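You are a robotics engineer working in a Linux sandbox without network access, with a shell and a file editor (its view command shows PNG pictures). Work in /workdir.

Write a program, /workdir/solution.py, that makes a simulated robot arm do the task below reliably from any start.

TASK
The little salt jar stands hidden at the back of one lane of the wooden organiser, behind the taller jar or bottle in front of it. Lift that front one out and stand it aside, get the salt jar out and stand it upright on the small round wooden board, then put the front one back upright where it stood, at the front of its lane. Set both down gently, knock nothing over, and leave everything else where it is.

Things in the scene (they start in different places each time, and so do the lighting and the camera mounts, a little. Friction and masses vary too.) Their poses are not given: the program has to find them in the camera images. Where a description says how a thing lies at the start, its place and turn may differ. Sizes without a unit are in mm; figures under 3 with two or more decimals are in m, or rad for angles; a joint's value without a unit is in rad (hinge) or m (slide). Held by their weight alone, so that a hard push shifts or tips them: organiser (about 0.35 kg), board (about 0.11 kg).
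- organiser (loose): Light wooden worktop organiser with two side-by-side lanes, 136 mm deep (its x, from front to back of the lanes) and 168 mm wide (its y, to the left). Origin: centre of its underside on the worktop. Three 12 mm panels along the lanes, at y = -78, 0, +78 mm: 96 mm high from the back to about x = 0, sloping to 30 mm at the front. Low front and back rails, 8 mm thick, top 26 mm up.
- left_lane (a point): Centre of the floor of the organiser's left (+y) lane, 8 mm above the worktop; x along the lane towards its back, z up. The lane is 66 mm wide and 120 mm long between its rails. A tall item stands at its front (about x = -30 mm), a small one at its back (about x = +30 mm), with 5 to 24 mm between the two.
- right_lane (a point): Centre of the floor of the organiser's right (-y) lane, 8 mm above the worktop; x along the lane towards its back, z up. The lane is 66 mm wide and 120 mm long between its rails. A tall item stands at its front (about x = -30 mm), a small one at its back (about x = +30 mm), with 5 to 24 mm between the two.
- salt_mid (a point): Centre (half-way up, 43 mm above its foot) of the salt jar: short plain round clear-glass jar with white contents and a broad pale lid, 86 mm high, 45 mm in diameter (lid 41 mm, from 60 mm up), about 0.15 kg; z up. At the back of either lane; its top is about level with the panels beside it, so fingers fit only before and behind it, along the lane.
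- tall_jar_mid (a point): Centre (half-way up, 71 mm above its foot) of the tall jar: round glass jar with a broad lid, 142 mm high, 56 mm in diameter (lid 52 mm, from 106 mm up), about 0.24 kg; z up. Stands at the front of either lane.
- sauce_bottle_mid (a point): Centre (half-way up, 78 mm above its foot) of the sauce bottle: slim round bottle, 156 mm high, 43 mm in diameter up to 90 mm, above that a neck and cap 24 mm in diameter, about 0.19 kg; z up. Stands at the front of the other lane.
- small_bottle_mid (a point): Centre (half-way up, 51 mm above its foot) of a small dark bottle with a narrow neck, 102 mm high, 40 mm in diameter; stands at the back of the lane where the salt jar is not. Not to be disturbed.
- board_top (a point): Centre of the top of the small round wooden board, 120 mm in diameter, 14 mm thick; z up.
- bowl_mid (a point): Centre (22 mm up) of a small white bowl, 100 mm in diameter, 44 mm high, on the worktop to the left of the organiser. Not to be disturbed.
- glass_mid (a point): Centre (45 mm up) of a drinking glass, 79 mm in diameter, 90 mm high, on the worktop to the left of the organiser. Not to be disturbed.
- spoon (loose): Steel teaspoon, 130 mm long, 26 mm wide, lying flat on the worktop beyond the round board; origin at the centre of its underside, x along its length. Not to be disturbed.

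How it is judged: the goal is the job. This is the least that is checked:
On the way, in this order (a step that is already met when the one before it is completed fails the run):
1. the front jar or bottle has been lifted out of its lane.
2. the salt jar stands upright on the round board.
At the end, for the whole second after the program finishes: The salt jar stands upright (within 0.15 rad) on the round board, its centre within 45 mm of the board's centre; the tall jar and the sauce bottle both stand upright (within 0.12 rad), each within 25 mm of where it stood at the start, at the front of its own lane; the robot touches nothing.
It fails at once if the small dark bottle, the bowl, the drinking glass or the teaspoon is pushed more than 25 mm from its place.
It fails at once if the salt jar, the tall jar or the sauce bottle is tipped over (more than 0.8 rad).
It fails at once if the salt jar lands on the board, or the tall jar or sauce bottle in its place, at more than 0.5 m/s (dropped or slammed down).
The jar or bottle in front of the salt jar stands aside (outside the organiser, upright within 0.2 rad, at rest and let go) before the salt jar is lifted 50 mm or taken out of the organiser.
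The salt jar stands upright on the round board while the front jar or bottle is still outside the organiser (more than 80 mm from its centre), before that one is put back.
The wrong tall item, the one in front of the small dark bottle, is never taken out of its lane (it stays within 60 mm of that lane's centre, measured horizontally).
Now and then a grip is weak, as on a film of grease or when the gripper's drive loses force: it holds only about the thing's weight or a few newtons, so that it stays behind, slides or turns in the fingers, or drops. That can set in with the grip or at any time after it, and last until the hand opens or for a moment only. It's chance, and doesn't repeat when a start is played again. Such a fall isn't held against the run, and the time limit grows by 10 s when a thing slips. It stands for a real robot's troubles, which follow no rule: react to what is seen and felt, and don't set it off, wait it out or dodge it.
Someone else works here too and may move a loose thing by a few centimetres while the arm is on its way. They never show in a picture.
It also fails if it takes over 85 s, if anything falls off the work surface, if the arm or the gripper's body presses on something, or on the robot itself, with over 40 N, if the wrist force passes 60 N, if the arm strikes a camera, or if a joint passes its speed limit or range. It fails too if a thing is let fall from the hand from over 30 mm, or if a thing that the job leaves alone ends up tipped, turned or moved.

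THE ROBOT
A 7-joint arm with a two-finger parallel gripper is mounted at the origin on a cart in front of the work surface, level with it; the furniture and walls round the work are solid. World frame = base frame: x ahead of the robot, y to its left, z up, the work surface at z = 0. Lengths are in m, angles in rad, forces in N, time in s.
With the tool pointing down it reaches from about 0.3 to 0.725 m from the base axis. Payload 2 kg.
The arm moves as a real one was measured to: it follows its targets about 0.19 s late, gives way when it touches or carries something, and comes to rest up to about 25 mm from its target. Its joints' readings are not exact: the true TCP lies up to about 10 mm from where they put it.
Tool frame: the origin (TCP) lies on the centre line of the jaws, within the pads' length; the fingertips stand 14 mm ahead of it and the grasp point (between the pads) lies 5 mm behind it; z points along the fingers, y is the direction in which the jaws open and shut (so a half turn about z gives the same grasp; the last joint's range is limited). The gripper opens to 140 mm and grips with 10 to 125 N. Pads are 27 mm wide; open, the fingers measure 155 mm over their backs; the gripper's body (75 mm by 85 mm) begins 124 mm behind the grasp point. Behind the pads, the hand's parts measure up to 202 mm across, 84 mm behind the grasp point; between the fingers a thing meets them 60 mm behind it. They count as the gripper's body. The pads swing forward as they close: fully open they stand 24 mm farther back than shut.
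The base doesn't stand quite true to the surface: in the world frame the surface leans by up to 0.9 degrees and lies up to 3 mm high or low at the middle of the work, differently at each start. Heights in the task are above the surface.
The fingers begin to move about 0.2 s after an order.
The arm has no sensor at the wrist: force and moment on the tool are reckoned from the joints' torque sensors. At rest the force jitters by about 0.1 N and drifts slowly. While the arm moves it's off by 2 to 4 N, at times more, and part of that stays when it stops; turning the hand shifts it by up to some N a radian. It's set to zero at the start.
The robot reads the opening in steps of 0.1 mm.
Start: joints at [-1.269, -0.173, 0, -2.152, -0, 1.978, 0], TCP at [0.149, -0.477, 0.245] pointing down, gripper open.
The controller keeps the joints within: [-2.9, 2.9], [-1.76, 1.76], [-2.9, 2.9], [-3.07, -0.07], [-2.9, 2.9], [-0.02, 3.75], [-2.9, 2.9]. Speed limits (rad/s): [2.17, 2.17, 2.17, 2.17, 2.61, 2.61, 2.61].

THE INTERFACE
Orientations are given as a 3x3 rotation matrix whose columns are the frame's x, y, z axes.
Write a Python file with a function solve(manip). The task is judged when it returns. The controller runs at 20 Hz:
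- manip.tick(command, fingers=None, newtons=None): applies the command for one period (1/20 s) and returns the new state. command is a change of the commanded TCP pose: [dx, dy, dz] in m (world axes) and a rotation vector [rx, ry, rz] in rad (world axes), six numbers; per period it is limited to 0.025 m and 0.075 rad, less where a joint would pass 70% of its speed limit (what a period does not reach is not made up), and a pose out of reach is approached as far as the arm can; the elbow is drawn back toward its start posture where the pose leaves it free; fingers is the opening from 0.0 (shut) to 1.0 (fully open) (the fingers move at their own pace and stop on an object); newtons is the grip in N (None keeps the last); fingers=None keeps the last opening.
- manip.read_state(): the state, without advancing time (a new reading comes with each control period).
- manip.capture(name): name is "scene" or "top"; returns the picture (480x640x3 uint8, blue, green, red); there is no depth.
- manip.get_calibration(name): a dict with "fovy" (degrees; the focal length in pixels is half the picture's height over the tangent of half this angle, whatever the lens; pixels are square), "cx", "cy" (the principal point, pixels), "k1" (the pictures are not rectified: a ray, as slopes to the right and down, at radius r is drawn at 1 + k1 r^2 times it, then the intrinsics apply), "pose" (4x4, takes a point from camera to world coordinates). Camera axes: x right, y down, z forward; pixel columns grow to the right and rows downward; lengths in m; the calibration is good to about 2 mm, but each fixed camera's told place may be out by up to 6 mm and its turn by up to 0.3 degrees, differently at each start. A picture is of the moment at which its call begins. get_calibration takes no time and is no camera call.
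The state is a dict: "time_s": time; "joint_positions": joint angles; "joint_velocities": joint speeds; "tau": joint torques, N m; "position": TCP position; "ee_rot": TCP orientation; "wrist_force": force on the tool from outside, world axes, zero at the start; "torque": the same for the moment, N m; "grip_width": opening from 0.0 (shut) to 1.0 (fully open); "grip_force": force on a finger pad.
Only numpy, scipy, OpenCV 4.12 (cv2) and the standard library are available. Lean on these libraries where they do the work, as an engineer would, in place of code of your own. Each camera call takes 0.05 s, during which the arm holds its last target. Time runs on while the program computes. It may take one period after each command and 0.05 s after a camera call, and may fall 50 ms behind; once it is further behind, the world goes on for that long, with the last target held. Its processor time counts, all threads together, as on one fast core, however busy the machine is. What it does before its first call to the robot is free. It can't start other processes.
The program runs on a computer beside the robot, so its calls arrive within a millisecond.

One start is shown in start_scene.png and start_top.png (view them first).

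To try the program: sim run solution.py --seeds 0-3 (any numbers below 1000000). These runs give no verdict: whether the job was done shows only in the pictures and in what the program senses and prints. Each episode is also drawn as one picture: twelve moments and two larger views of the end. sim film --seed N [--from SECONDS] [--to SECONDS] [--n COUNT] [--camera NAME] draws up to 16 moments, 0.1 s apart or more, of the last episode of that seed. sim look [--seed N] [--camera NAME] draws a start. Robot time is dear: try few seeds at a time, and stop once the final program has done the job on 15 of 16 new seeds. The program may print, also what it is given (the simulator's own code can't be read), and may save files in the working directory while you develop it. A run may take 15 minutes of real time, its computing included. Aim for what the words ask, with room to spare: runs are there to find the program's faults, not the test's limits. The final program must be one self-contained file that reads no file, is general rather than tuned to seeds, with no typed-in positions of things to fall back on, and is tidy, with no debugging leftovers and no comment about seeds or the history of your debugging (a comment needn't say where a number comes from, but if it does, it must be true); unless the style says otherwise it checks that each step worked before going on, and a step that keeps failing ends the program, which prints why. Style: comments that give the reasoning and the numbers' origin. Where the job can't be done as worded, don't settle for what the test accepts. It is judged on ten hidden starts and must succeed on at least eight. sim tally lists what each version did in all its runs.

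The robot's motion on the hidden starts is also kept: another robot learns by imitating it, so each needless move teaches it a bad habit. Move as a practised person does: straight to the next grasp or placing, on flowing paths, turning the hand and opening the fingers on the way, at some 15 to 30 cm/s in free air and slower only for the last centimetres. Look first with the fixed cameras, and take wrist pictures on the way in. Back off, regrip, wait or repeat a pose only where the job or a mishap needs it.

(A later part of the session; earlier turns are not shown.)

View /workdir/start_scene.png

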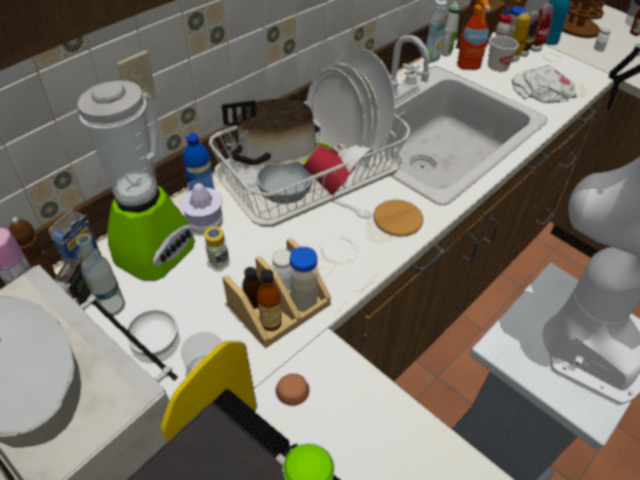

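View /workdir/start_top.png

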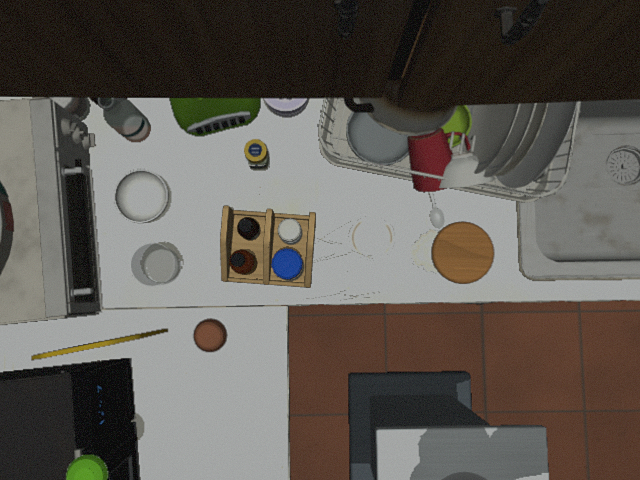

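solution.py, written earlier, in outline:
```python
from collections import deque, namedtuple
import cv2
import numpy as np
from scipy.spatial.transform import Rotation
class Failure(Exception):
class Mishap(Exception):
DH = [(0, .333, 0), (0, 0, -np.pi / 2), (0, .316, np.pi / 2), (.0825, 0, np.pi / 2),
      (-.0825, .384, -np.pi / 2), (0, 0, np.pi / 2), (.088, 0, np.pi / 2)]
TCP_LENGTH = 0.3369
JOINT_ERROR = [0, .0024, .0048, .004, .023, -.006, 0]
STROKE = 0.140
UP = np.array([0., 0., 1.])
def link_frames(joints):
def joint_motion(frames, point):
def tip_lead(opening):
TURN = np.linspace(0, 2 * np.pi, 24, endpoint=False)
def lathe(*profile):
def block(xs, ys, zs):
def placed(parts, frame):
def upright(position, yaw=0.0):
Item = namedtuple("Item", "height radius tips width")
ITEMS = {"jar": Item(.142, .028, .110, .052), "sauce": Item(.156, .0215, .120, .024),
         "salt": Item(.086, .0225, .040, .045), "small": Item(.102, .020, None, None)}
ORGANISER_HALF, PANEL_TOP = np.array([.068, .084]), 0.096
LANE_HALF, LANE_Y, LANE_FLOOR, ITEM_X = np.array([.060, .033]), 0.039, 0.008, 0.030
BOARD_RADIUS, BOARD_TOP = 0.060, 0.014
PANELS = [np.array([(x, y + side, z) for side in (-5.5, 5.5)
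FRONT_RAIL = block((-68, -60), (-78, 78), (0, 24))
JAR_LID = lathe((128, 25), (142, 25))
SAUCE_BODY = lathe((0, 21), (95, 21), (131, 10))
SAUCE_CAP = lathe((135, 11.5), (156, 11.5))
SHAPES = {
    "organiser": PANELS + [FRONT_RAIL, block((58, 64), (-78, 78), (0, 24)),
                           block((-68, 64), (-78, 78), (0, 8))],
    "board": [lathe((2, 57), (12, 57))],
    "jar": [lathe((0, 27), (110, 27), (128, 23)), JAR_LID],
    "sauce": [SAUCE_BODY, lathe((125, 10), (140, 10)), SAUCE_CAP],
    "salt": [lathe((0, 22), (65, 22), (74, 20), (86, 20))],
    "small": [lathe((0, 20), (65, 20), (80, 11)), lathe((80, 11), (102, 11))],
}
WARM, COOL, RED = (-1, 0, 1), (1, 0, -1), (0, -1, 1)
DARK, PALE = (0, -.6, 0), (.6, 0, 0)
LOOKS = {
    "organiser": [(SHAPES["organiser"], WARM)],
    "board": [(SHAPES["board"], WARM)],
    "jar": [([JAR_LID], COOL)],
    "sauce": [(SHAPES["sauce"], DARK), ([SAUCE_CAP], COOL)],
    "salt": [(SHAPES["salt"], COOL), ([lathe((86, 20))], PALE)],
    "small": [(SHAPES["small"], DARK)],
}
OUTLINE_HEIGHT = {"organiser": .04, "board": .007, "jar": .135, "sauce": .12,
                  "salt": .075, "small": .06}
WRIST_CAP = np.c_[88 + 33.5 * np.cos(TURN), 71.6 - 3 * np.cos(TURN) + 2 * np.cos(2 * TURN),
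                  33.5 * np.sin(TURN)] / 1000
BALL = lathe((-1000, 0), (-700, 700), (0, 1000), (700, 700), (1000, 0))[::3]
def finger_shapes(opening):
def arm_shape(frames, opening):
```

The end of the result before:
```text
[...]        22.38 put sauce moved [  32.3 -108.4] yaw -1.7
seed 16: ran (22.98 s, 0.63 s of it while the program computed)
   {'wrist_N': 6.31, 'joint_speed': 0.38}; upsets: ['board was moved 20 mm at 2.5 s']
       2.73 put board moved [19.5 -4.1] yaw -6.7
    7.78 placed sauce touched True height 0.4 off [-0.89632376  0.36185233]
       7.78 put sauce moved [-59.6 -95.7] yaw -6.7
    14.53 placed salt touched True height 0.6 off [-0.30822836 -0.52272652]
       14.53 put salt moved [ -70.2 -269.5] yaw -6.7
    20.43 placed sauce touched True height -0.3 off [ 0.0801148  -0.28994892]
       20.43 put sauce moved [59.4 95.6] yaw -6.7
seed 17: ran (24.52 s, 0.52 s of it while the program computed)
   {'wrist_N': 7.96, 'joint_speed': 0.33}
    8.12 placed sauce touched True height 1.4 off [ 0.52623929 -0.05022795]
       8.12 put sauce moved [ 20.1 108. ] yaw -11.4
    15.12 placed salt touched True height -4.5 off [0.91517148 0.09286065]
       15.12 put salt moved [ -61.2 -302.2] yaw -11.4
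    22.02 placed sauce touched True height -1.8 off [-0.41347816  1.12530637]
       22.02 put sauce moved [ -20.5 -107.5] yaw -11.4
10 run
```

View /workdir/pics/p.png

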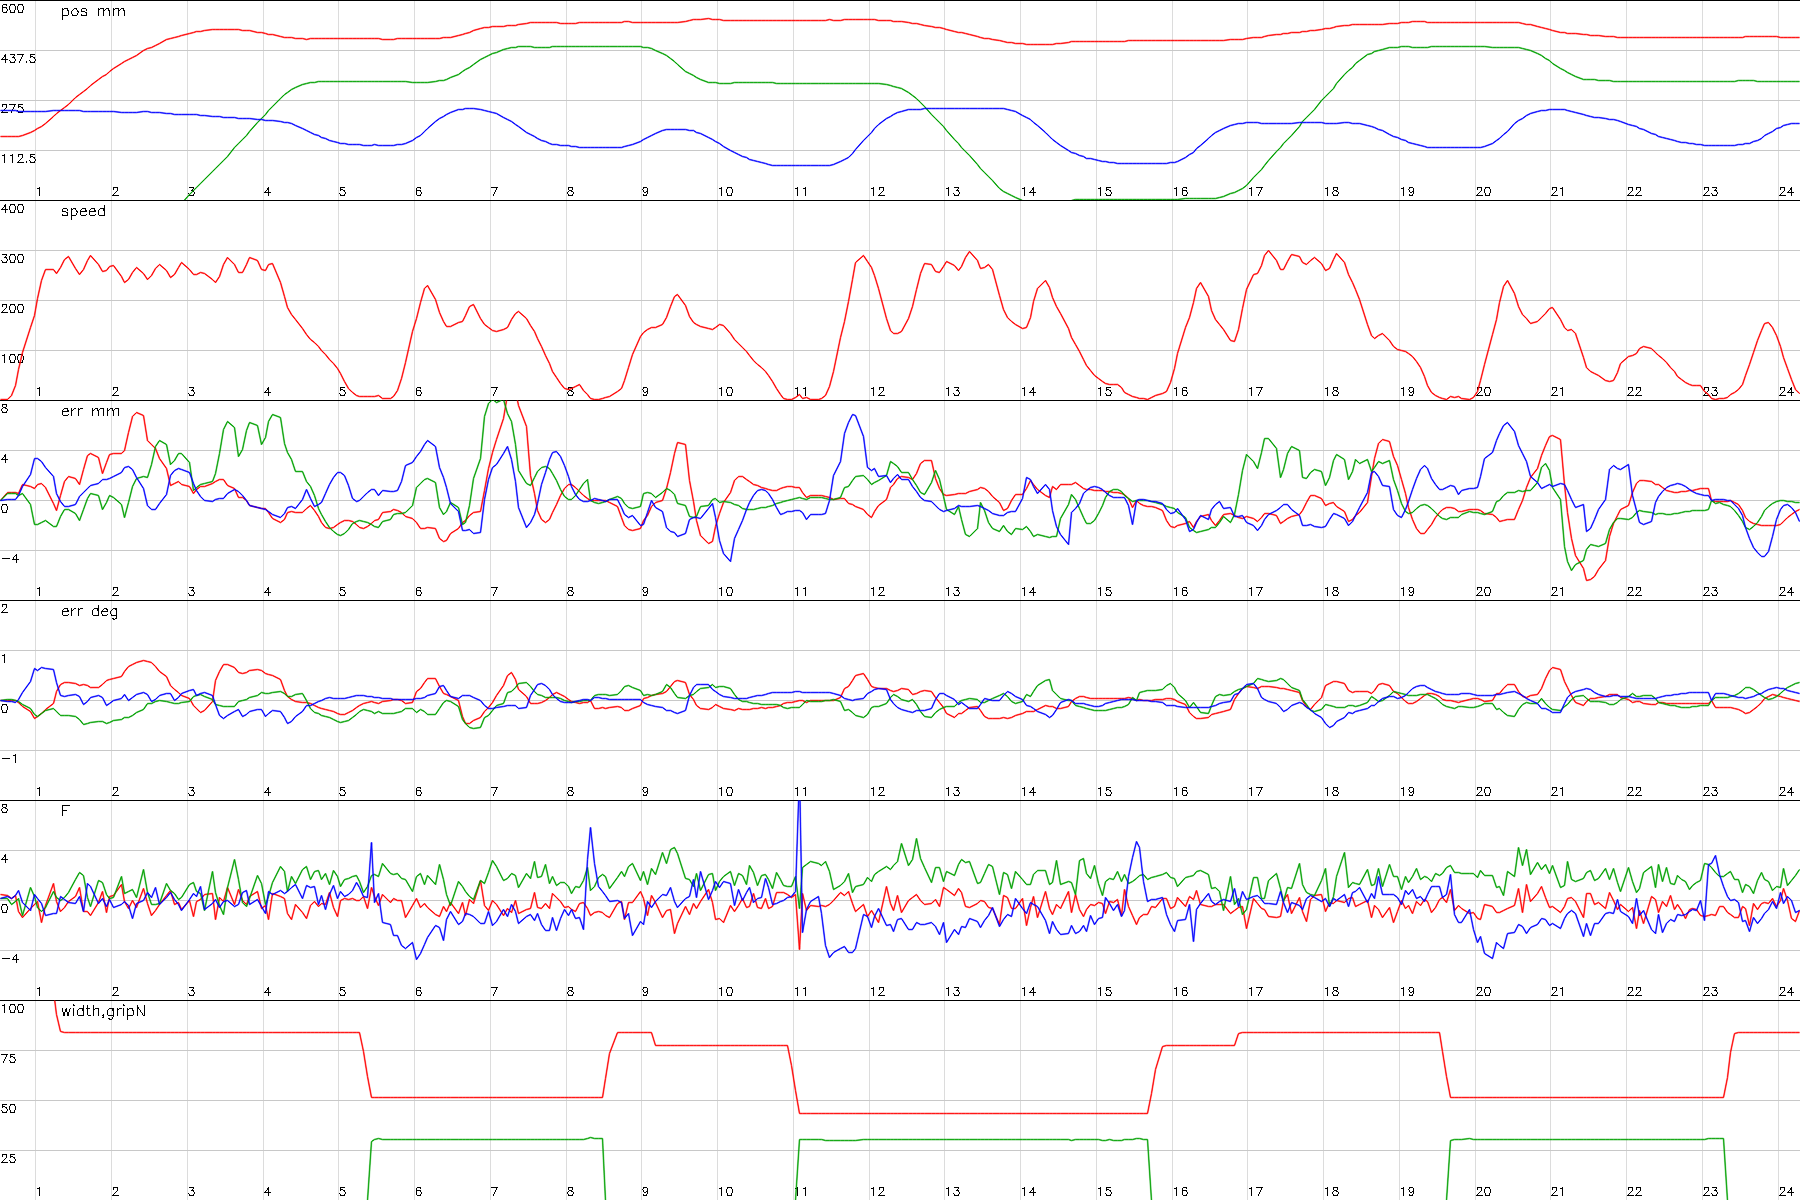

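```bash
cd /workdir; python3 - <<'E'
import pickle,numpy as np,cv2
np.set_printoptions(precision=2,suppress=True,linewidth=220)
log,ims,cal=pickle.load(open('data/run9.pkl','rb'))
for l in log[-28:]: s=l[0];print('%.2f'%s['time_s'],s['position']*1e3,'%.1f %.1f'%(s['grip_width']*140,s['grip_force']),s['wrist_force'])
for k in range(8,18):
    log,ims,cal=pickle.load(open(f'data/run{k}.pkl','rb'));o=[]
    for n in ('jar','sauce','salt'):
        a=np.array([(l[0]['grip_width']*140,l[0]['grip_force']) for l in log if l[5]==n])
        if len(a):o.append((n,a.min(0),a.max(0)))
    print(k,o)
E
sim film --seed 9 --from 10.6 --to 12.4 --n 12
```

```text
10.17 [537.77 281.85  85.13] 77.0 0.0 [-0.6  -0.47  0.71]
10.22 [537.48 281.91  80.65] 77.0 0.0 [-1.37 -0.55 -0.9 ]
10.27 [537.28 282.04  76.8 ] 77.0 0.0 [-0.38 -0.32 -0.93]
10.32 [537.17 282.19  73.47] 77.0 0.0 [-0.67 -0.69 -0.3 ]
10.37 [537.15 282.33  70.5 ] 77.0 0.0 [ 0.15 -1.45 -1.19]
10.42 [537.16 282.42  67.75] 77.0 0.0 [ 0.01 -0.39 -0.9 ]
10.47 [537.17 282.43  65.17] 77.0 0.0 [-0.84  0.06 -1.23]
10.52 [537.09 282.34  62.89] 77.0 0.0 [-0.49 -0.63 -1.21]
10.57 [536.98 282.15  61.13] 77.0 0.0 [-0.72 -0.8  -0.13]
10.62 [536.89 281.88  59.97] 77.0 0.0 [-0.58 -0.22 -0.86]
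10.67 [536.81 281.52  59.34] 77.0 0.0 [-0.63 -0.45 -0.92]
10.72 [536.88 281.19  59.14] 77.0 0.0 [-0.65 -0.56 -0.37]
10.77 [537.   280.94  59.12] 67.1 0.0 [-0.28 -0.73  0.3 ]
10.82 [537.06 280.79  59.09] 54.7 0.0 [-0.47 -0.68  0.17]
10.87 [537.14 280.79  59.14] 43.3 29.3 [-3.21 -1.64 14.25]
10.92 [537.55 281.12  59.83] 43.2 30.5 [-0.54 -0.47 -1.08]
10.97 [537.32 281.14  59.45] 43.2 30.8 [-1.3  -0.78  0.58]
11.02 [537.3  281.11  59.38] 43.2 30.9 [-0.55 -0.54  2.16]
11.12 [537.29 281.11  59.37] 43.2 30.8 [-1.02 -0.87  1.35]
11.17 [537.28 281.12  59.35] 44.6 6.0 [-1.59 -0.72 -0.94]
11.22 [537.39 281.29  59.66] 44.7 3.5 [-1.25 -1.14 -1.41]
11.27 [537.63 281.57  60.9 ] 44.7 3.3 [-1.76 -0.59 -1.8 ]
11.32 [537.71 281.66  63.65] 44.7 3.0 [-0.47 -0.4  -2.84]
11.42 [538.04 281.51  74.76] 44.7 1.7 [-0.49 -1.32 -1.68]
11.47 [538.34 281.56  82.28] 43.9 0.0 [-0.2  -1.71 -2.58]
11.52 [538.18 281.26  91.21] 40.7 4.6 [-0.29 -2.2  -3.97]
11.57 [538.28 281.03 102.16] 40.7 2.8 [-0.17 -1.17 -3.54]
11.62 [538.53 280.91 114.98] 36.1 0.0 [-1.31 -0.85 -3.03]
8 [('jar', array([51.04, 30.28]), array([51.15, 30.88])), ('salt', array([43.12, 29.99]), array([43.12, 30.42]))]
9 [('sauce', array([22.26, 30.36]), array([22.26, 30.99])), ('salt', array([36.06,  0.  ]), array([44.73, 30.87]))]
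10 [('jar', array([51.04, 30.08]), array([51.15, 30.75])), ('salt', array([43.12, 29.86]), array([43.23, 31.87]))]
11 [('jar', array([51.04, 30.  ]), array([51.04, 32.72])), ('salt', array([43.12, 29.95]), array([43.12, 32.07]))]
12 [('jar', array([51.04, 30.06]), array([51.15, 32.11])), ('salt', array([43.12, 30.3 ]), array([43.12, 30.65]))]
13 [('sauce', array([22.26, 29.22]), array([22.36, 31.33])), ('salt', array([42.59, 11.77]), array([44.19, 36.73]))]
14 [('sauce', array([22.15, 29.25]), array([22.26, 30.69])), ('salt', array([43.23, 30.39]), array([43.23, 30.99]))]
15 [('sauce', array([22.15, 29.23]), array([22.26, 30.04])), ('salt', array([43.12, 30.37]), array([43.12, 30.78]))]
16 [('sauce', array([22.26, 29.3 ]), array([22.26, 32.29])), ('salt', array([43.33, 30.24]), array([43.33, 31.34]))]
17 [('sauce', array([22.26, 29.2 ]), array([22.36, 31.76])), ('salt', array([43.23, 30.18]), array([43.33, 30.62]))]
picture: /workdir/pics/part_0_9.png
```

View /workdir/pics/part_0_9.png

```bash
cd /workdir; python3 - <<'E'
import pickle,numpy as np,cv2
from solution import *
np.set_printoptions(precision=2,suppress=True,linewidth=220)
log,ims,cal=pickle.load(open('data/run13.pkl','rb'))
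for l in log:
    s=l[0]
    if l[5]=='salt': print('%.2f'%s['time_s'],s['position']*1e3,'%.1f %.1f'%(s['grip_width']*140,s['grip_force']),s['wrist_force'])
rows=[]
for k,n in ((13,'salt'),(8,'salt'),(8,'jar'),(11,'jar'),(15,'sauce'),(16,'sauce')):
    log,ims,cal=pickle.load(open(f'data/run{k}.pkl','rb'));row=[]
    for v,s,im,mean,yaw,held,g in ims:
        if v=='scene' and held==n:
            C=Camera(cal[v],mean[6:12]);p=link_frames(s['joint_positions']+mean[12:19])[7][:3,3]+g
            u=C.project(p+UP*.06).astype(int)-[32,55];t=cv2.resize(im[u[1]:u[1]+100,u[0]:u[0]+64],None,fx=3,fy=3,interpolation=cv2.INTER_CUBIC)
            for q in C.project(SHAPES[n][0][:24]+p): cv2.circle(t,((q-u)*3+1).round().astype(int).tolist(),0,(0,255,0))
            row.append(t)
    rows.append(np.hstack((row+[0*row[0]]*10)[:10]))
cv2.imwrite('pics/z.png',np.vstack(rows))
E
```

View /workdir/pics/z.png

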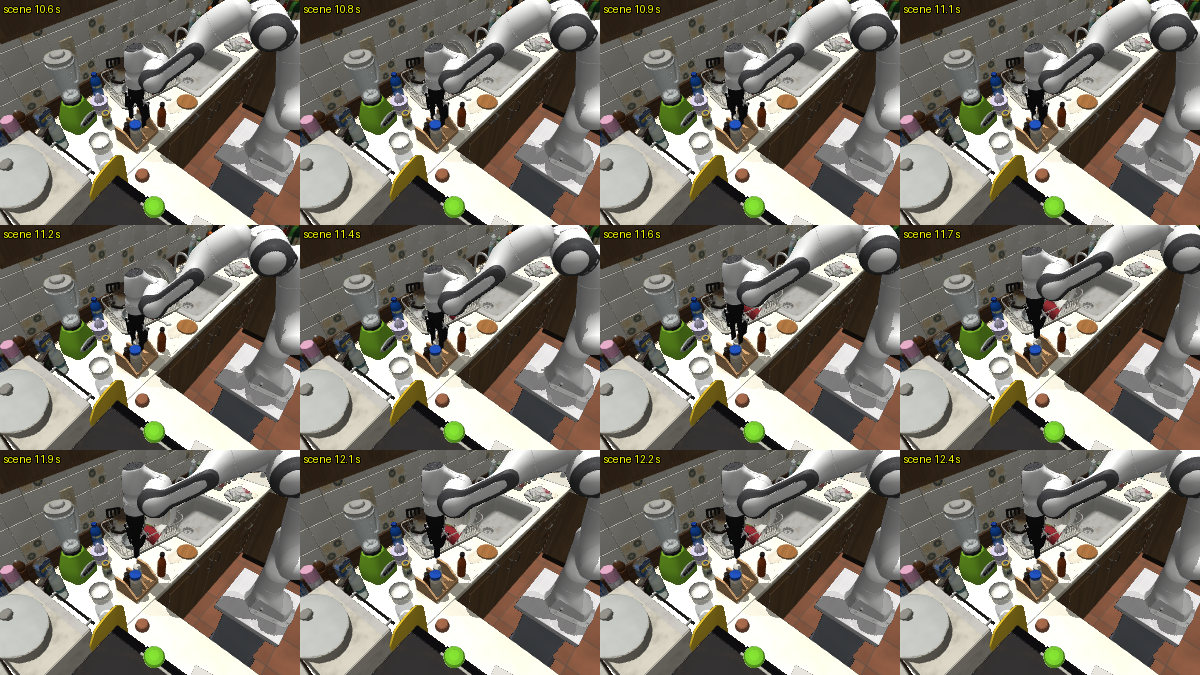

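```text
11.64 [473.81 348.24  60.41] 43.2 30.2 [0.8  0.42 0.02]
11.74 [473.81 348.23  60.4 ] 43.2 30.3 [0.49 0.09 1.02]
11.79 [473.84 348.25  60.46] 43.2 30.2 [ 0.68  0.07 -0.33]
11.84 [473.94 348.32  60.69] 43.2 30.1 [ 0.75 -0.33 -1.9 ]
11.89 [474.22 348.44  61.64] 43.2 30.1 [ 1.45  0.19 -3.05]
11.94 [474.34 348.33  63.97] 43.2 30.1 [ 1.82  0.9  -3.15]
12.04 [474.51 347.71  74.11] 43.2 30.1 [ 1.51  0.11 -3.9 ]
12.09 [475.03 347.68  81.32] 43.2 30.1 [ 0.87  0.66 -3.59]
12.14 [475.07 347.31  90.14] 43.2 30.1 [ 0.73  0.34 -3.25]
12.19 [475.11 347.08 101.17] 43.2 30.1 [ 1.01  1.09 -3.98]
12.24 [475.26 347.04 114.14] 43.2 30.1 [ 1.13  1.07 -3.04]
12.34 [475.64 347.44 143.19] 43.2 30.1 [ 1.77  1.55 -1.9 ]
12.39 [475.91 347.88 156.81] 43.2 30.1 [ 0.9   2.   -1.28]
12.44 [475.56 347.67 169.34] 43.2 30.1 [ 0.31  1.92 -2.2 ]
12.49 [475.16 347.05 181.05] 43.2 30.1 [ 2.35  1.84 -0.95]
12.54 [474.77 345.73 191.48] 43.2 30.1 [ 0.67  0.77 -0.53]
12.64 [473.97 340.45 207.9 ] 43.2 30.1 [ 1.91  0.87 -0.82]
12.69 [473.71 337.12 213.81] 43.2 30.1 [ 1.22  1.56 -0.81]
12.74 [473.41 333.03 218.76] 43.2 30.1 [ 0.7   1.53 -1.38]
12.79 [473.33 328.06 223.04] 43.2 30.1 [-0.01  1.41 -0.14]
12.84 [473.33 322.   226.34] 43.2 30.1 [1.14 2.8  0.11]
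12.94 [471.97 305.08 229.48] 43.2 30.1 [ 2.4   1.69 -1.05]
12.99 [470.49 295.01 229.97] 43.2 30.1 [ 1.56  2.65 -1.6 ]
13.04 [469.06 283.63 230.08] 43.2 30.1 [ 1.33  2.69 -0.91]
13.09 [468.1  270.69 230.05] 43.2 30.1 [ 1.28  1.71 -1.2 ]
13.14 [467.67 256.85 230.09] 43.2 30.1 [ 0.71  1.87 -1.87]
13.24 [467.38 228.7  230.42] 43.2 30.1 [ 2.57 -0.68 -1.13]
13.29 [466.96 216.   230.72] 43.2 30.1 [ 2.06  1.55 -1.62]
13.34 [466.38 203.21 230.9 ] 43.2 30.1 [ 3.06  3.   -0.88]
13.39 [465.65 189.18 230.87] 43.2 30.1 [ 1.08  1.53 -0.98]
13.44 [464.76 174.41 230.74] 43.2 30.1 [ 0.82  1.42 -0.75]
13.54 [462.66 144.67 230.49] 43.2 30.1 [ 0.59 -1.12 -1.6 ]
13.59 [461.52 131.67 230.53] 43.2 30.1 [ 0.82  0.93 -1.98]
13.64 [460.53 118.97 230.61] 43.2 30.1 [ 0.61  3.06 -2.06]
13.69 [459.78 105.42 230.71] 43.2 30.1 [ 1.2   2.18 -0.92]
13.74 [459.27  91.11 230.88] 43.2 30.1 [ 1.46  1.64 -1.23]
13.84 [458.53  61.76 231.34] 43.2 30.1 [ 1.53 -0.96 -1.1 ]
13.89 [458.    48.81 231.57] 43.2 30.1 [ 1.09  0.54 -1.44]
13.94 [457.43  36.37 231.73] 43.2 30.1 [ 0.81  0.15 -1.57]
13.99 [456.72  24.13 231.62] 43.2 30.1 [ 1.19  0.92 -1.75]
14.04 [455.74  12.77 230.95] 43.2 30.1 [1.93 0.45 0.05]
14.14 [452.38  -6.13 226.96] 44.2 11.8 [ 1.9  -0.37 -0.89]
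14.19 [450.75 -12.83 223.99] 42.6 36.5 [ 1.11  0.57 -0.68]
14.24 [449.92 -18.12 220.3 ] 42.6 36.5 [ 2.19  1.05 -0.63]
14.29 [449.69 -22.43 215.54] 42.6 36.5 [ 1.91 -0.33 -0.61]
14.34 [449.81 -25.83 209.56] 42.6 36.5 [1.38 1.51 0.01]
14.44 [450.28 -30.65 193.9 ] 42.6 36.5 [ 1.57  0.55 -1.64]
14.49 [449.92 -32.   185.22] 42.6 36.5 [ 0.65  0.75 -0.93]
14.54 [450.65 -32.7  175.54] 42.6 36.5 [ 2.64 -0.11 -0.45]
14.59 [451.27 -32.77 164.43] 42.6 36.5 [ 0.99 -0.15 -2.11]
14.64 [451.36 -32.48 152.75] 42.6 36.5 [ 2.47  0.36 -1.69]
14.74 [450.6  -32.25 130.81] 42.6 36.5 [ 2.57 -0.31 -2.27]
14.79 [449.84 -32.57 121.89] 42.6 36.5 [ 0.54  0.   -0.11]
14.84 [449.85 -32.75 114.12] 42.6 36.5 [ 1.21  0.3  -0.65]
14.89 [450.07 -32.93 106.98] 42.6 36.5 [ 0.75  1.75 -2.11]
14.94 [450.19 -33.12 100.55] 42.6 36.5 [ 0.64  0.38 -0.61]
14.99 [450.17 -33.24  94.91] 42.6 36.5 [ 0.38  0.44 -1.75]
15.04 [450.03 -33.23  90.04] 42.6 36.5 [ 0.67  2.02 -1.22]
15.09 [449.88 -33.11  85.88] 42.6 36.5 [ 1.77  0.2  -0.36]
15.14 [449.75 -32.92  82.35] 42.6 36.5 [ 1.79  1.7  -1.85]
15.19 [449.7  -32.7   79.39] 42.6 36.5 [ 1.06  1.79 -1.58]
15.24 [449.72 -32.51  76.92] 42.6 36.5 [2.37 2.37 0.09]
15.29 [449.79 -32.39  74.83] 42.6 36.5 [ 2.19  1.22 -1.13]
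15.34 [449.88 -32.35  73.05] 42.6 36.5 [ 1.22  0.43 -1.23]
15.39 [449.98 -32.38  71.48] 42.6 36.5 [1.77 0.19 0.02]
15.44 [450.53 -32.52  70.86] 42.6 36.7 [1.44 1.17 2.57]
```

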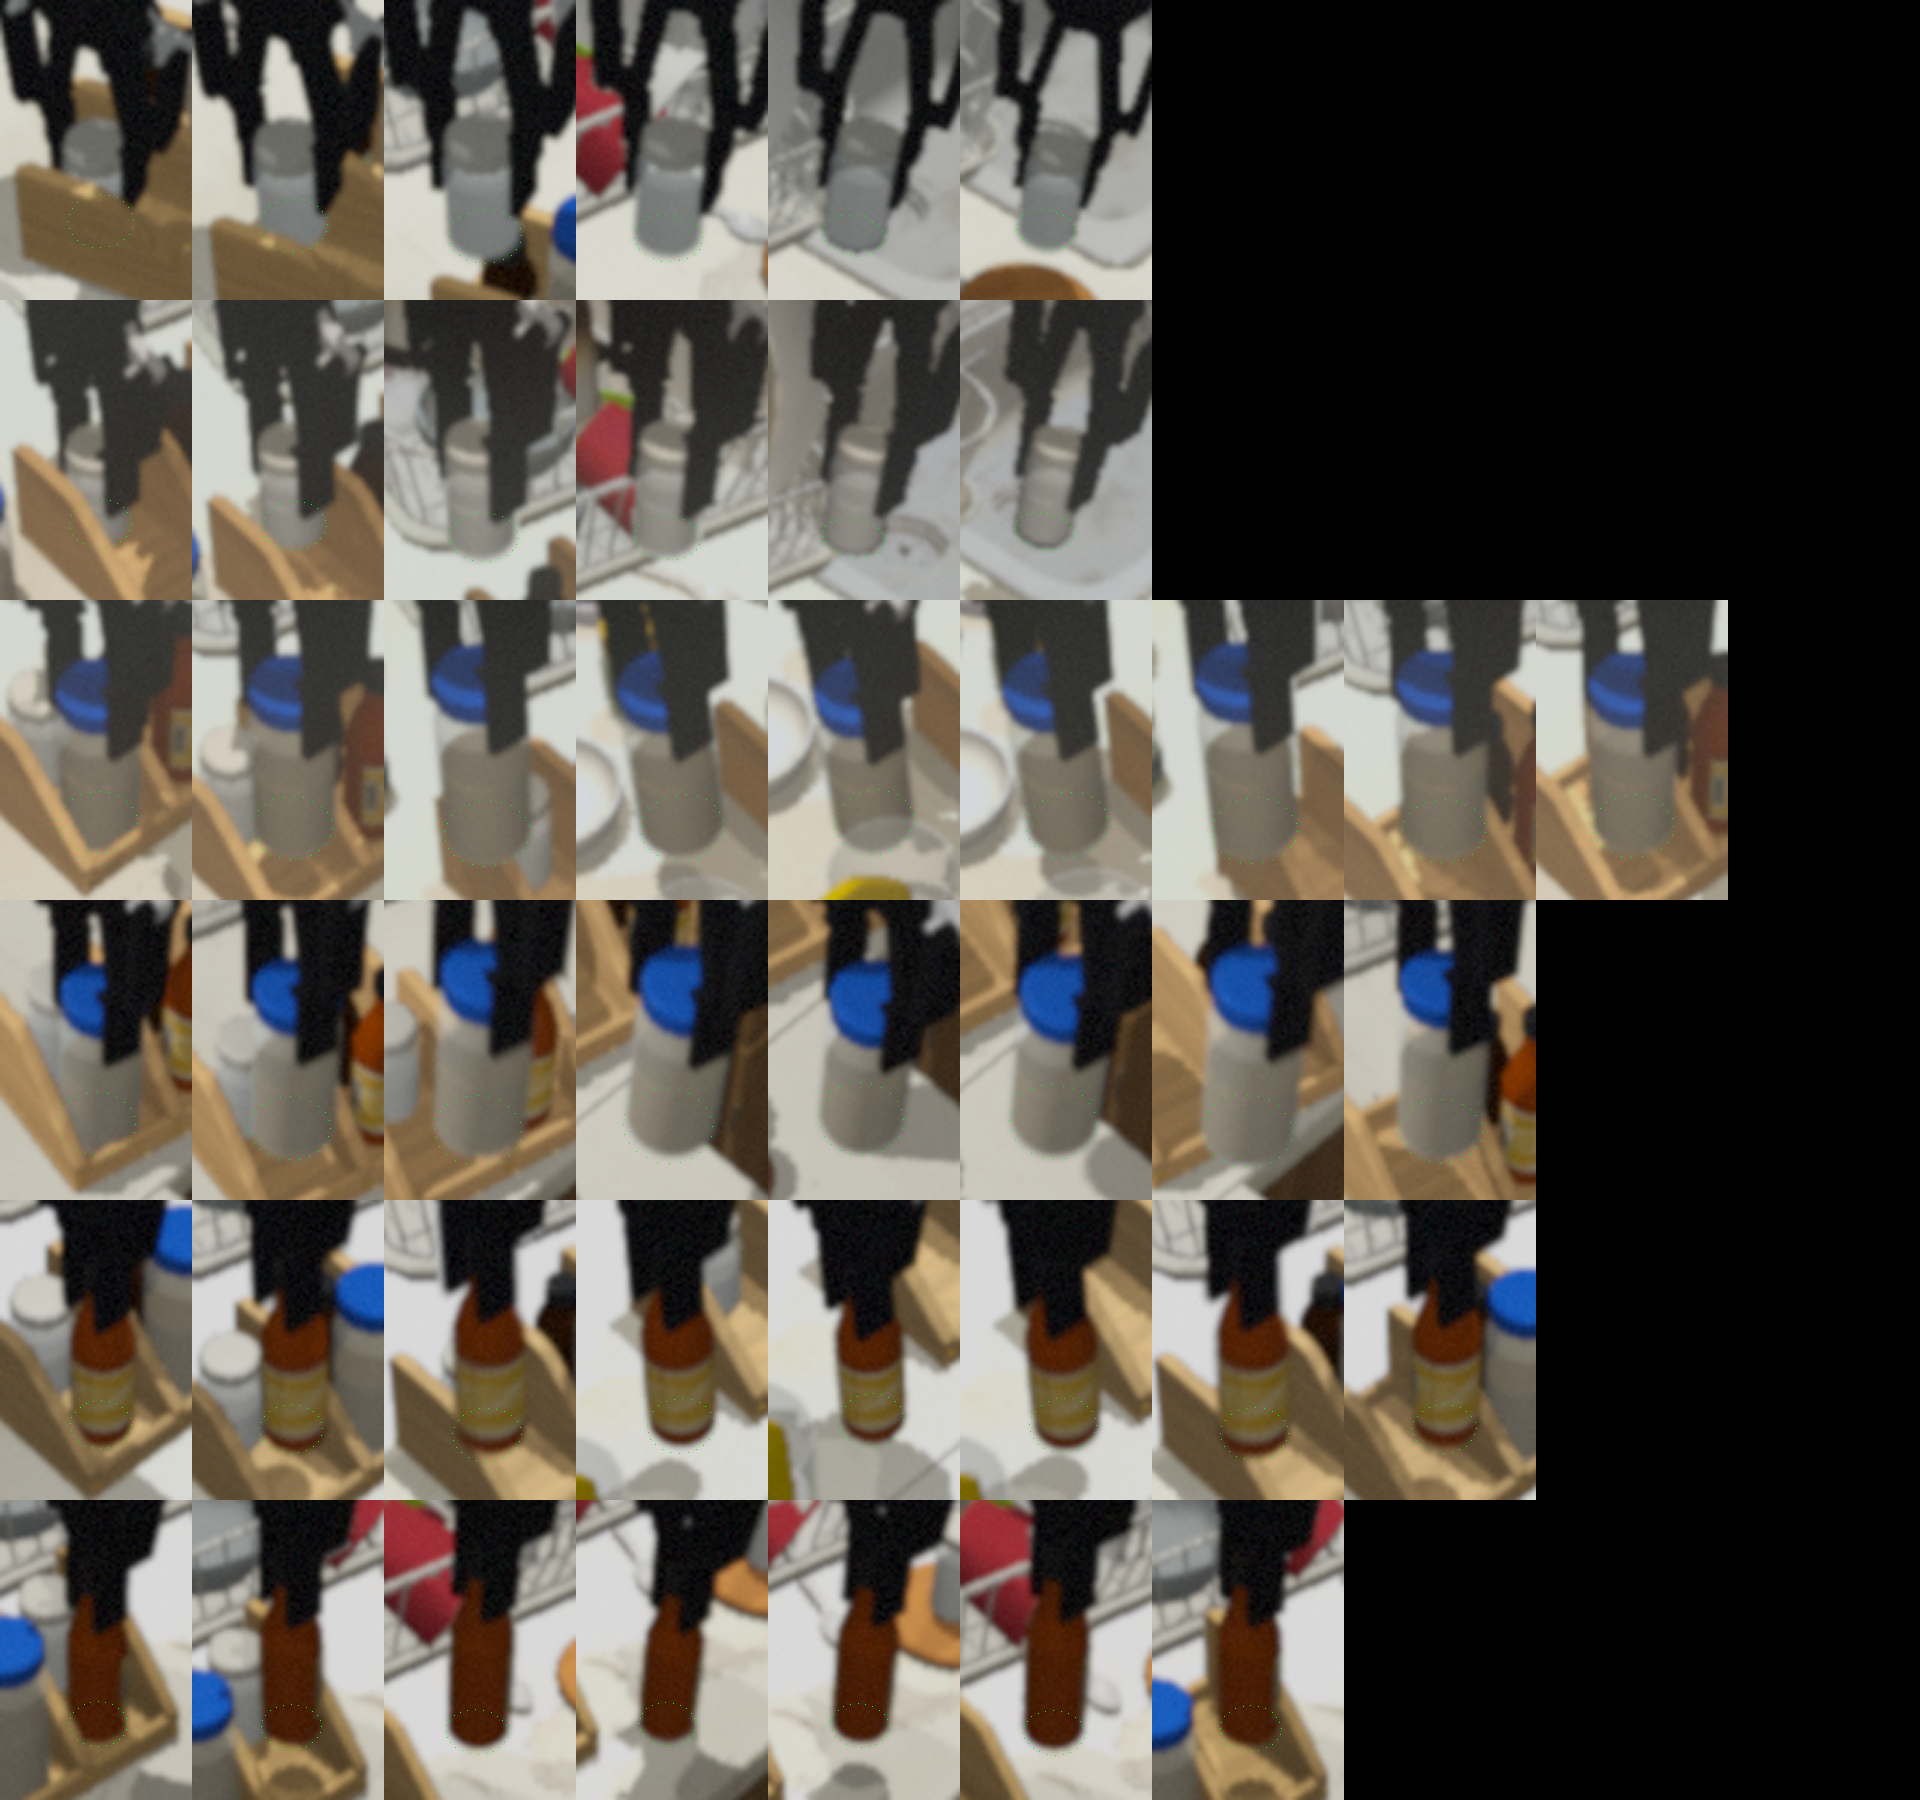

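```bash
cd /workdir; cat > t10.py <<'E'
import pickle
from solution import *
np.set_printoptions(precision=2,suppress=True,linewidth=220)
class M:
    def __init__(s,c): s.c=c
    def get_calibration(s,n): return s.c[n]
body=lambda r,h:[lathe((0,r-3),(4,r),(h,r))]
OPT={'jar':{'lid':[([JAR_LID],COOL)]},
 'sauce':{'dark':[([SAUCE_BODY],DARK)],'red':[([SAUCE_BODY],RED)],'warm':[([SAUCE_BODY],WARM)],'dr':[([SAUCE_BODY],(-.4,-.4,.4))]},
 'salt':{'dark':[(body(22,86),DARK)],'red':[(body(22,86),(0,0,-.6))]}}
R={}
for k in list(range(0,18)):
    log,ims,cal=pickle.load(open(f'data/run{k}.pkl','rb'));w=World(M(cal));C=w.cameras['scene'];C.show(ims[1][2])
    for v,s,im,mean,yaw,held,g in ims:
        if v!='scene' or not held or k==9: continue
        w.mean[:]=mean;w.yaw=yaw;w.held=held;C.show(im);F=w.frames(s);f,l=finger_shapes(s['grip_width']*.14);foot=F[7][:3,3]+g
        w.arm=[p for p in placed(f+l,F[7]) if (p.mean(0)-F[7][:3,3])[0]<0]
        for o,lk in OPT[held].items():
          for fe in (.03,.08):
            m=C.match(lk,upright(foot),w.hiding('scene',held,foot),16,fe)
            J=C.jacobian(foot+UP*.05);d=np.linalg.solve(J@np.c_[np.r_[w.lane_axes[:,1],0],UP],m.shift)*1e3
            R.setdefault((held,o,fe),[]).append((k,foot[2]*1e3,*d,m.score,m.unshifted,m.in_view))
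for key,r in R.items():
    r=np.array(r);ok=r[:,6]>.3;bad=(np.abs(r[:,2:4]).max(1)>7)&ok
    print(key,len(r),ok.sum(),'bad',bad.sum(),'med',np.median(r[ok&~bad,2:],0),'sd',r[ok&~bad,2:4].std(0),'score pct',np.percentile(r[ok&~bad,4],[5,25]),'bad max',np.sort(r[bad,4])[-4:], 'ratio',np.sort(r[bad,5]/(r[bad,4]+1e-3))[:4])
E
python3 t10.py
```

```text
('sauce', 'dark', 0.03) 76 76 bad 9 med [-0.42  2.68  0.68  0.64  0.84] sd [2.11 2.89] score pct [0.43 0.54] bad max [0.   0.   0.43 0.5 ] ratio [  0.83   0.85 327.43 331.38]
('sauce', 'dark', 0.08) 76 76 bad 13 med [-0.31  3.07  0.5   0.44  0.84] sd [1.98 2.4 ] score pct [0.28 0.36] bad max [0.25 0.26 0.32 0.47] ratio [0.68 0.81 0.83 0.85]
('sauce', 'red', 0.03) 76 76 bad 11 med [-0.8   2.3   0.51  0.45  0.83] sd [2.32 2.63] score pct [0.29 0.42] bad max [0.43 0.44 0.49 0.49] ratio [0.35 0.41 0.77 0.82]
('sauce', 'red', 0.08) 76 76 bad 11 med [-0.95  2.14  0.26  0.23  0.84] sd [2.63 2.91] score pct [0.13 0.19] bad max [0.21 0.23 0.26 0.27] ratio [0.39 0.4  0.41 0.77]
('sauce', 'warm', 0.03) 76 76 bad 36 med [-0.56  2.64  0.67  0.62  0.84] sd [2.1  2.86] score pct [0.41 0.57] bad max [0.58 0.61 0.67 0.68] ratio [-0.22 -0.    0.34  0.37]
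('sauce', 'warm', 0.08) 76 76 bad 33 med [-0.89  2.75  0.4   0.37  0.84] sd [2.06 3.05] score pct [0.23 0.34] bad max [0.37 0.39 0.45 0.5 ] ratio [-0.36 -0.    0.3   0.35]
('sauce', 'dr', 0.03) 76 76 bad 2 med [-0.49  1.82  0.68  0.63  0.83] sd [1.99 2.97] score pct [0.45 0.55] bad max [0.53 0.81] ratio [0.91 0.98]
('sauce', 'dr', 0.08) 76 76 bad 6 med [-0.48  2.16  0.46  0.4   0.83] sd [1.9  3.05] score pct [0.24 0.34] bad max [0.   0.21 0.42 0.43] ratio [  0.65   0.88   0.89 273.9 ]
('salt', 'dark', 0.03) 93 77 bad 76 med [4.87 6.09 0.53 0.34 0.65] sd [0. 0.] score pct [0.53 0.53] bad max [0.61 0.63 0.65 0.68] ratio [-552.9  -352.31 -234.59 -203.32]
('salt', 'dark', 0.08) 93 77 bad 76 med [4.57 4.85 0.36 0.24 0.65] sd [0. 0.] score pct [0.36 0.36] bad max [0.43 0.47 0.51 0.52] ratio [-373.81 -250.17 -194.22 -140.56]
('salt', 'red', 0.03) 93 77 bad 75 med [5.35 5.54 0.5  0.34 0.66] sd [0.51 0.49] score pct [0.47 0.49] bad max [0.61 0.63 0.67 0.69] ratio [-351.6  -324.68 -214.46 -115.12]
('salt', 'red', 0.08) 93 77 bad 75 med [5.13 4.44 0.34 0.23 0.66] sd [0.62 0.34] score pct [0.31 0.32] bad max [0.43 0.47 0.52 0.52] ratio [-256.08 -235.8  -181.88 -119.63]
('jar', 'lid', 0.03) 57 57 bad 1 med [1.79 0.89 0.9  0.89 0.57] sd [1.22 2.4 ] score pct [0.83 0.89] bad max [0.95] ratio [0.9]
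('jar', 'lid', 0.08) 57 57 bad 1 med [1.62 0.68 0.68 0.67 0.57] sd [1.28 2.25] score pct [0.55 0.64] bad max [0.83] ratio [0.87]
```

```bash
cd /workdir; cat > t11.py <<'E'
import pickle
from solution import *
np.set_printoptions(precision=2,suppress=True,linewidth=220)
class M:
    def __init__(s,c): s.c=c
    def get_calibration(s,n): return s.c[n]
DR=(-.4,-.4,.4);S=SHAPES['salt']
OPT={'jar':{'lid':LOOKS['jar']},
 'sauce':{'old':LOOKS['sauce'],'dr':[([SAUCE_BODY],DR),([SAUCE_CAP],DARK)],'dr2':[([SAUCE_BODY],DR),([SAUCE_CAP],(0,0,-.6))]},
 'salt':{'old':LOOKS['salt'],'cool':[(S,COOL)],'c2':[(S,(.6,0,-1))],'c3':[(S,(.75,0,-1))]}}
R={}
for k in list(range(0,18)):
    log,ims,cal=pickle.load(open(f'data/run{k}.pkl','rb'));w=World(M(cal));w.cameras['top'].show(ims[1][2]if ims[1][0]=='top' else ims[0][2]);w.cameras['scene'].show(ims[1][2])
    for v,s,im,mean,yaw,held,g in ims[2:]:
        w.mean[:]=mean;w.yaw=yaw;w.held=held;C=w.cameras[v];C.show(im);F=w.frames(s);w.arm=arm_shape(F,s['grip_width']*.14)
        if held: w.arm+=placed(SHAPES[held],upright(F[7][:3,3]+g))
        for n in OPT:
            if n==held: continue
            foot=w.foot(n);where='lane' if w.in_organiser(foot[:2]) else 'out'
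            for o,lk in OPT[n].items():
                m=C.match(lk,upright(foot),w.hiding(v,n,foot),4)
                f2=foot+[.0,.045,0] if where=='out' else foot+[0,0,0];m2=C.match(lk,upright(f2),w.hiding(v,n,f2),4)
                if m.in_view>.35: R.setdefault((n,v,where,o),[]).append((k,*m.shift,m.score,m.unshifted,m2.score))
for key in sorted(R):
    r=np.array(R[key]);best=[r[r[:,0]==k,3].max() for k in set(r[:,0])]
    print(key,len(r),'runs',len(best),'shift',np.median(r[:,1:3],0),r[:,1:3].std(0),'score',np.percentile(r[:,3],[2,10,50]),'min best/run %.2f'%min(best),'wrong place',np.percentile(r[:,5],[50,98]))
E
python3 t11.py
```

```text
('jar', 'scene', 'lane', 'lid') 330 runs 18 shift [-0.18  0.39] [0.19 0.23] score [0.87 0.91 0.95] min best/run 0.93 wrong place [0.95 0.97]
('jar', 'scene', 'out', 'lid') 92 runs 7 shift [-0.41  0.16] [0.59 0.53] score [0.89 0.92 0.95] min best/run 0.93 wrong place [0. 0.]
('jar', 'top', 'lane', 'lid') 203 runs 18 shift [ 0.25 -0.09] [0.13 0.13] score [0.94 0.96 0.97] min best/run 0.96 wrong place [0.97 0.97]
('jar', 'top', 'out', 'lid') 54 runs 7 shift [ 0.11 -0.68] [0.53 0.7 ] score [0.93 0.94 0.96] min best/run 0.94 wrong place [0.   0.12]
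('salt', 'scene', 'lane', 'c2') 97 runs 17 shift [ 0.34 -2.11] [1.35 2.79] score [0. 0. 0.] min best/run 0.00 wrong place [0.  0.7]
('salt', 'scene', 'lane', 'c3') 97 runs 17 shift [ 0.09 -0.26] [0.4  2.07] score [0.   0.   0.54] min best/run 0.00 wrong place [0.54 0.72]
('salt', 'scene', 'lane', 'cool') 97 runs 17 shift [-0.01  0.04] [0.52 0.75] score [0.36 0.38 0.54] min best/run 0.40 wrong place [0.54 0.73]
('salt', 'scene', 'lane', 'old') 204 runs 18 shift [0.97 0.42] [1.4  0.88] score [0.   0.05 0.44] min best/run 0.23 wrong place [0.44 0.73]
('salt', 'scene', 'out', 'c2') 140 runs 17 shift [-0.78  0.52] [0.55 1.77] score [0.   0.   0.54] min best/run 0.53 wrong place [0. 0.]
('salt', 'scene', 'out', 'c3') 140 runs 17 shift [-0.77  0.51] [0.56 1.68] score [0.   0.   0.53] min best/run 0.53 wrong place [0. 0.]
('salt', 'scene', 'out', 'cool') 140 runs 17 shift [-0.76  0.71] [0.59 1.56] score [0.   0.   0.46] min best/run 0.49 wrong place [0. 0.]
('salt', 'scene', 'out', 'old') 137 runs 17 shift [-0.62  0.24] [0.54 1.43] score [0.   0.24 0.42] min best/run 0.42 wrong place [0. 0.]
('salt', 'top', 'lane', 'c2') 136 runs 18 shift [ 0.05 -0.48] [0.27 0.34] score [0.32 0.41 0.54] min best/run 0.33 wrong place [0.54 0.79]
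('salt', 'top', 'lane', 'c3') 136 runs 18 shift [ 0.04 -0.32] [0.22 0.25] score [0.56 0.58 0.67] min best/run 0.59 wrong place [0.67 0.83]
('salt', 'top', 'lane', 'cool') 136 runs 18 shift [ 0.04 -0.17] [0.18 0.18] score [0.64 0.76 0.82] min best/run 0.76 wrong place [0.82 0.88]
('salt', 'top', 'lane', 'old') 136 runs 18 shift [0. 0.] [0.08 0.13] score [0.6  0.78 0.83] min best/run 0.78 wrong place [0.83 0.86]
('salt', 'top', 'out', 'c2') 66 runs 16 shift [-0.26 -0.28] [0.73 0.47] score [0.59 0.68 0.8 ] min best/run 0.62 wrong place [0.03 0.17]
('salt', 'top', 'out', 'c3') 66 runs 16 shift [-0.37 -0.16] [0.72 0.45] score [0.75 0.78 0.86] min best/run 0.77 wrong place [0.   0.09]
('salt', 'top', 'out', 'cool') 66 runs 16 shift [-0.51 -0.13] [0.7  0.43] score [0.86 0.88 0.91] min best/run 0.87 wrong place [0. 0.]
('salt', 'top', 'out', 'old') 66 runs 16 shift [-0.48 -0.18] [0.66 0.43] score [0.86 0.87 0.89] min best/run 0.86 wrong place [0.   0.06]
('sauce', 'scene', 'lane', 'dr') 260 runs 18 shift [-0.15  1.57] [0.43 0.91] score [0.44 0.47 0.54] min best/run 0.48 wrong place [0.54 0.74]
('sauce', 'scene', 'lane', 'dr2') 260 runs 18 shift [-0.15  1.22] [0.42 1.03] score [0.47 0.49 0.57] min best/run 0.51 wrong place [0.57 0.74]
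('sauce', 'scene', 'lane', 'old') 259 runs 18 shift [0.05 0.68] [0.49 1.01] score [0.38 0.4  0.53] min best/run 0.46 wrong place [0.53 0.7 ]
('sauce', 'scene', 'out', 'dr') 142 runs 11 shift [ 0.22 -0.14] [0.5  0.68] score [0.6  0.63 0.75] min best/run 0.67 wrong place [0. 0.]
('sauce', 'scene', 'out', 'dr2') 142 runs 11 shift [ 0.23 -0.55] [0.51 0.63] score [0.63 0.66 0.77] min best/run 0.71 wrong place [0. 0.]
('sauce', 'scene', 'out', 'old') 142 runs 11 shift [ 0.21 -0.68] [0.46 0.66] score [0.61 0.64 0.69] min best/run 0.67 wrong place [0.   0.11]
('sauce', 'top', 'lane', 'dr') 161 runs 18 shift [-0.21 -0.31] [0.36 0.31] score [0.35 0.42 0.5 ] min best/run 0.36 wrong place [0.5  0.57]
('sauce', 'top', 'lane', 'dr2') 161 runs 18 shift [-0.07 -0.19] [0.22 0.13] score [0.51 0.59 0.7 ] min best/run 0.52 wrong place [0.7  0.77]
('sauce', 'top', 'lane', 'old') 161 runs 18 shift [ 0.02 -0.01] [0.08 0.06] score [0.72 0.76 0.82] min best/run 0.76 wrong place [0.82 0.89]
('sauce', 'top', 'out', 'dr') 64 runs 10 shift [ 0.39 -0.34] [0.55 0.64] score [0.56 0.58 0.68] min best/run 0.58 wrong place [0.   0.02]
('sauce', 'top', 'out', 'dr2') 64 runs 10 shift [ 0.35 -0.34] [0.55 0.62] score [0.73 0.74 0.81] min best/run 0.77 wrong place [0.   0.02]
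('sauce', 'top', 'out', 'old') 64 runs 10 shift [ 0.82 -0.11] [0.81 0.62] score [0.72 0.74 0.78] min best/run 0.75 wrong place [0.   0.01]
```

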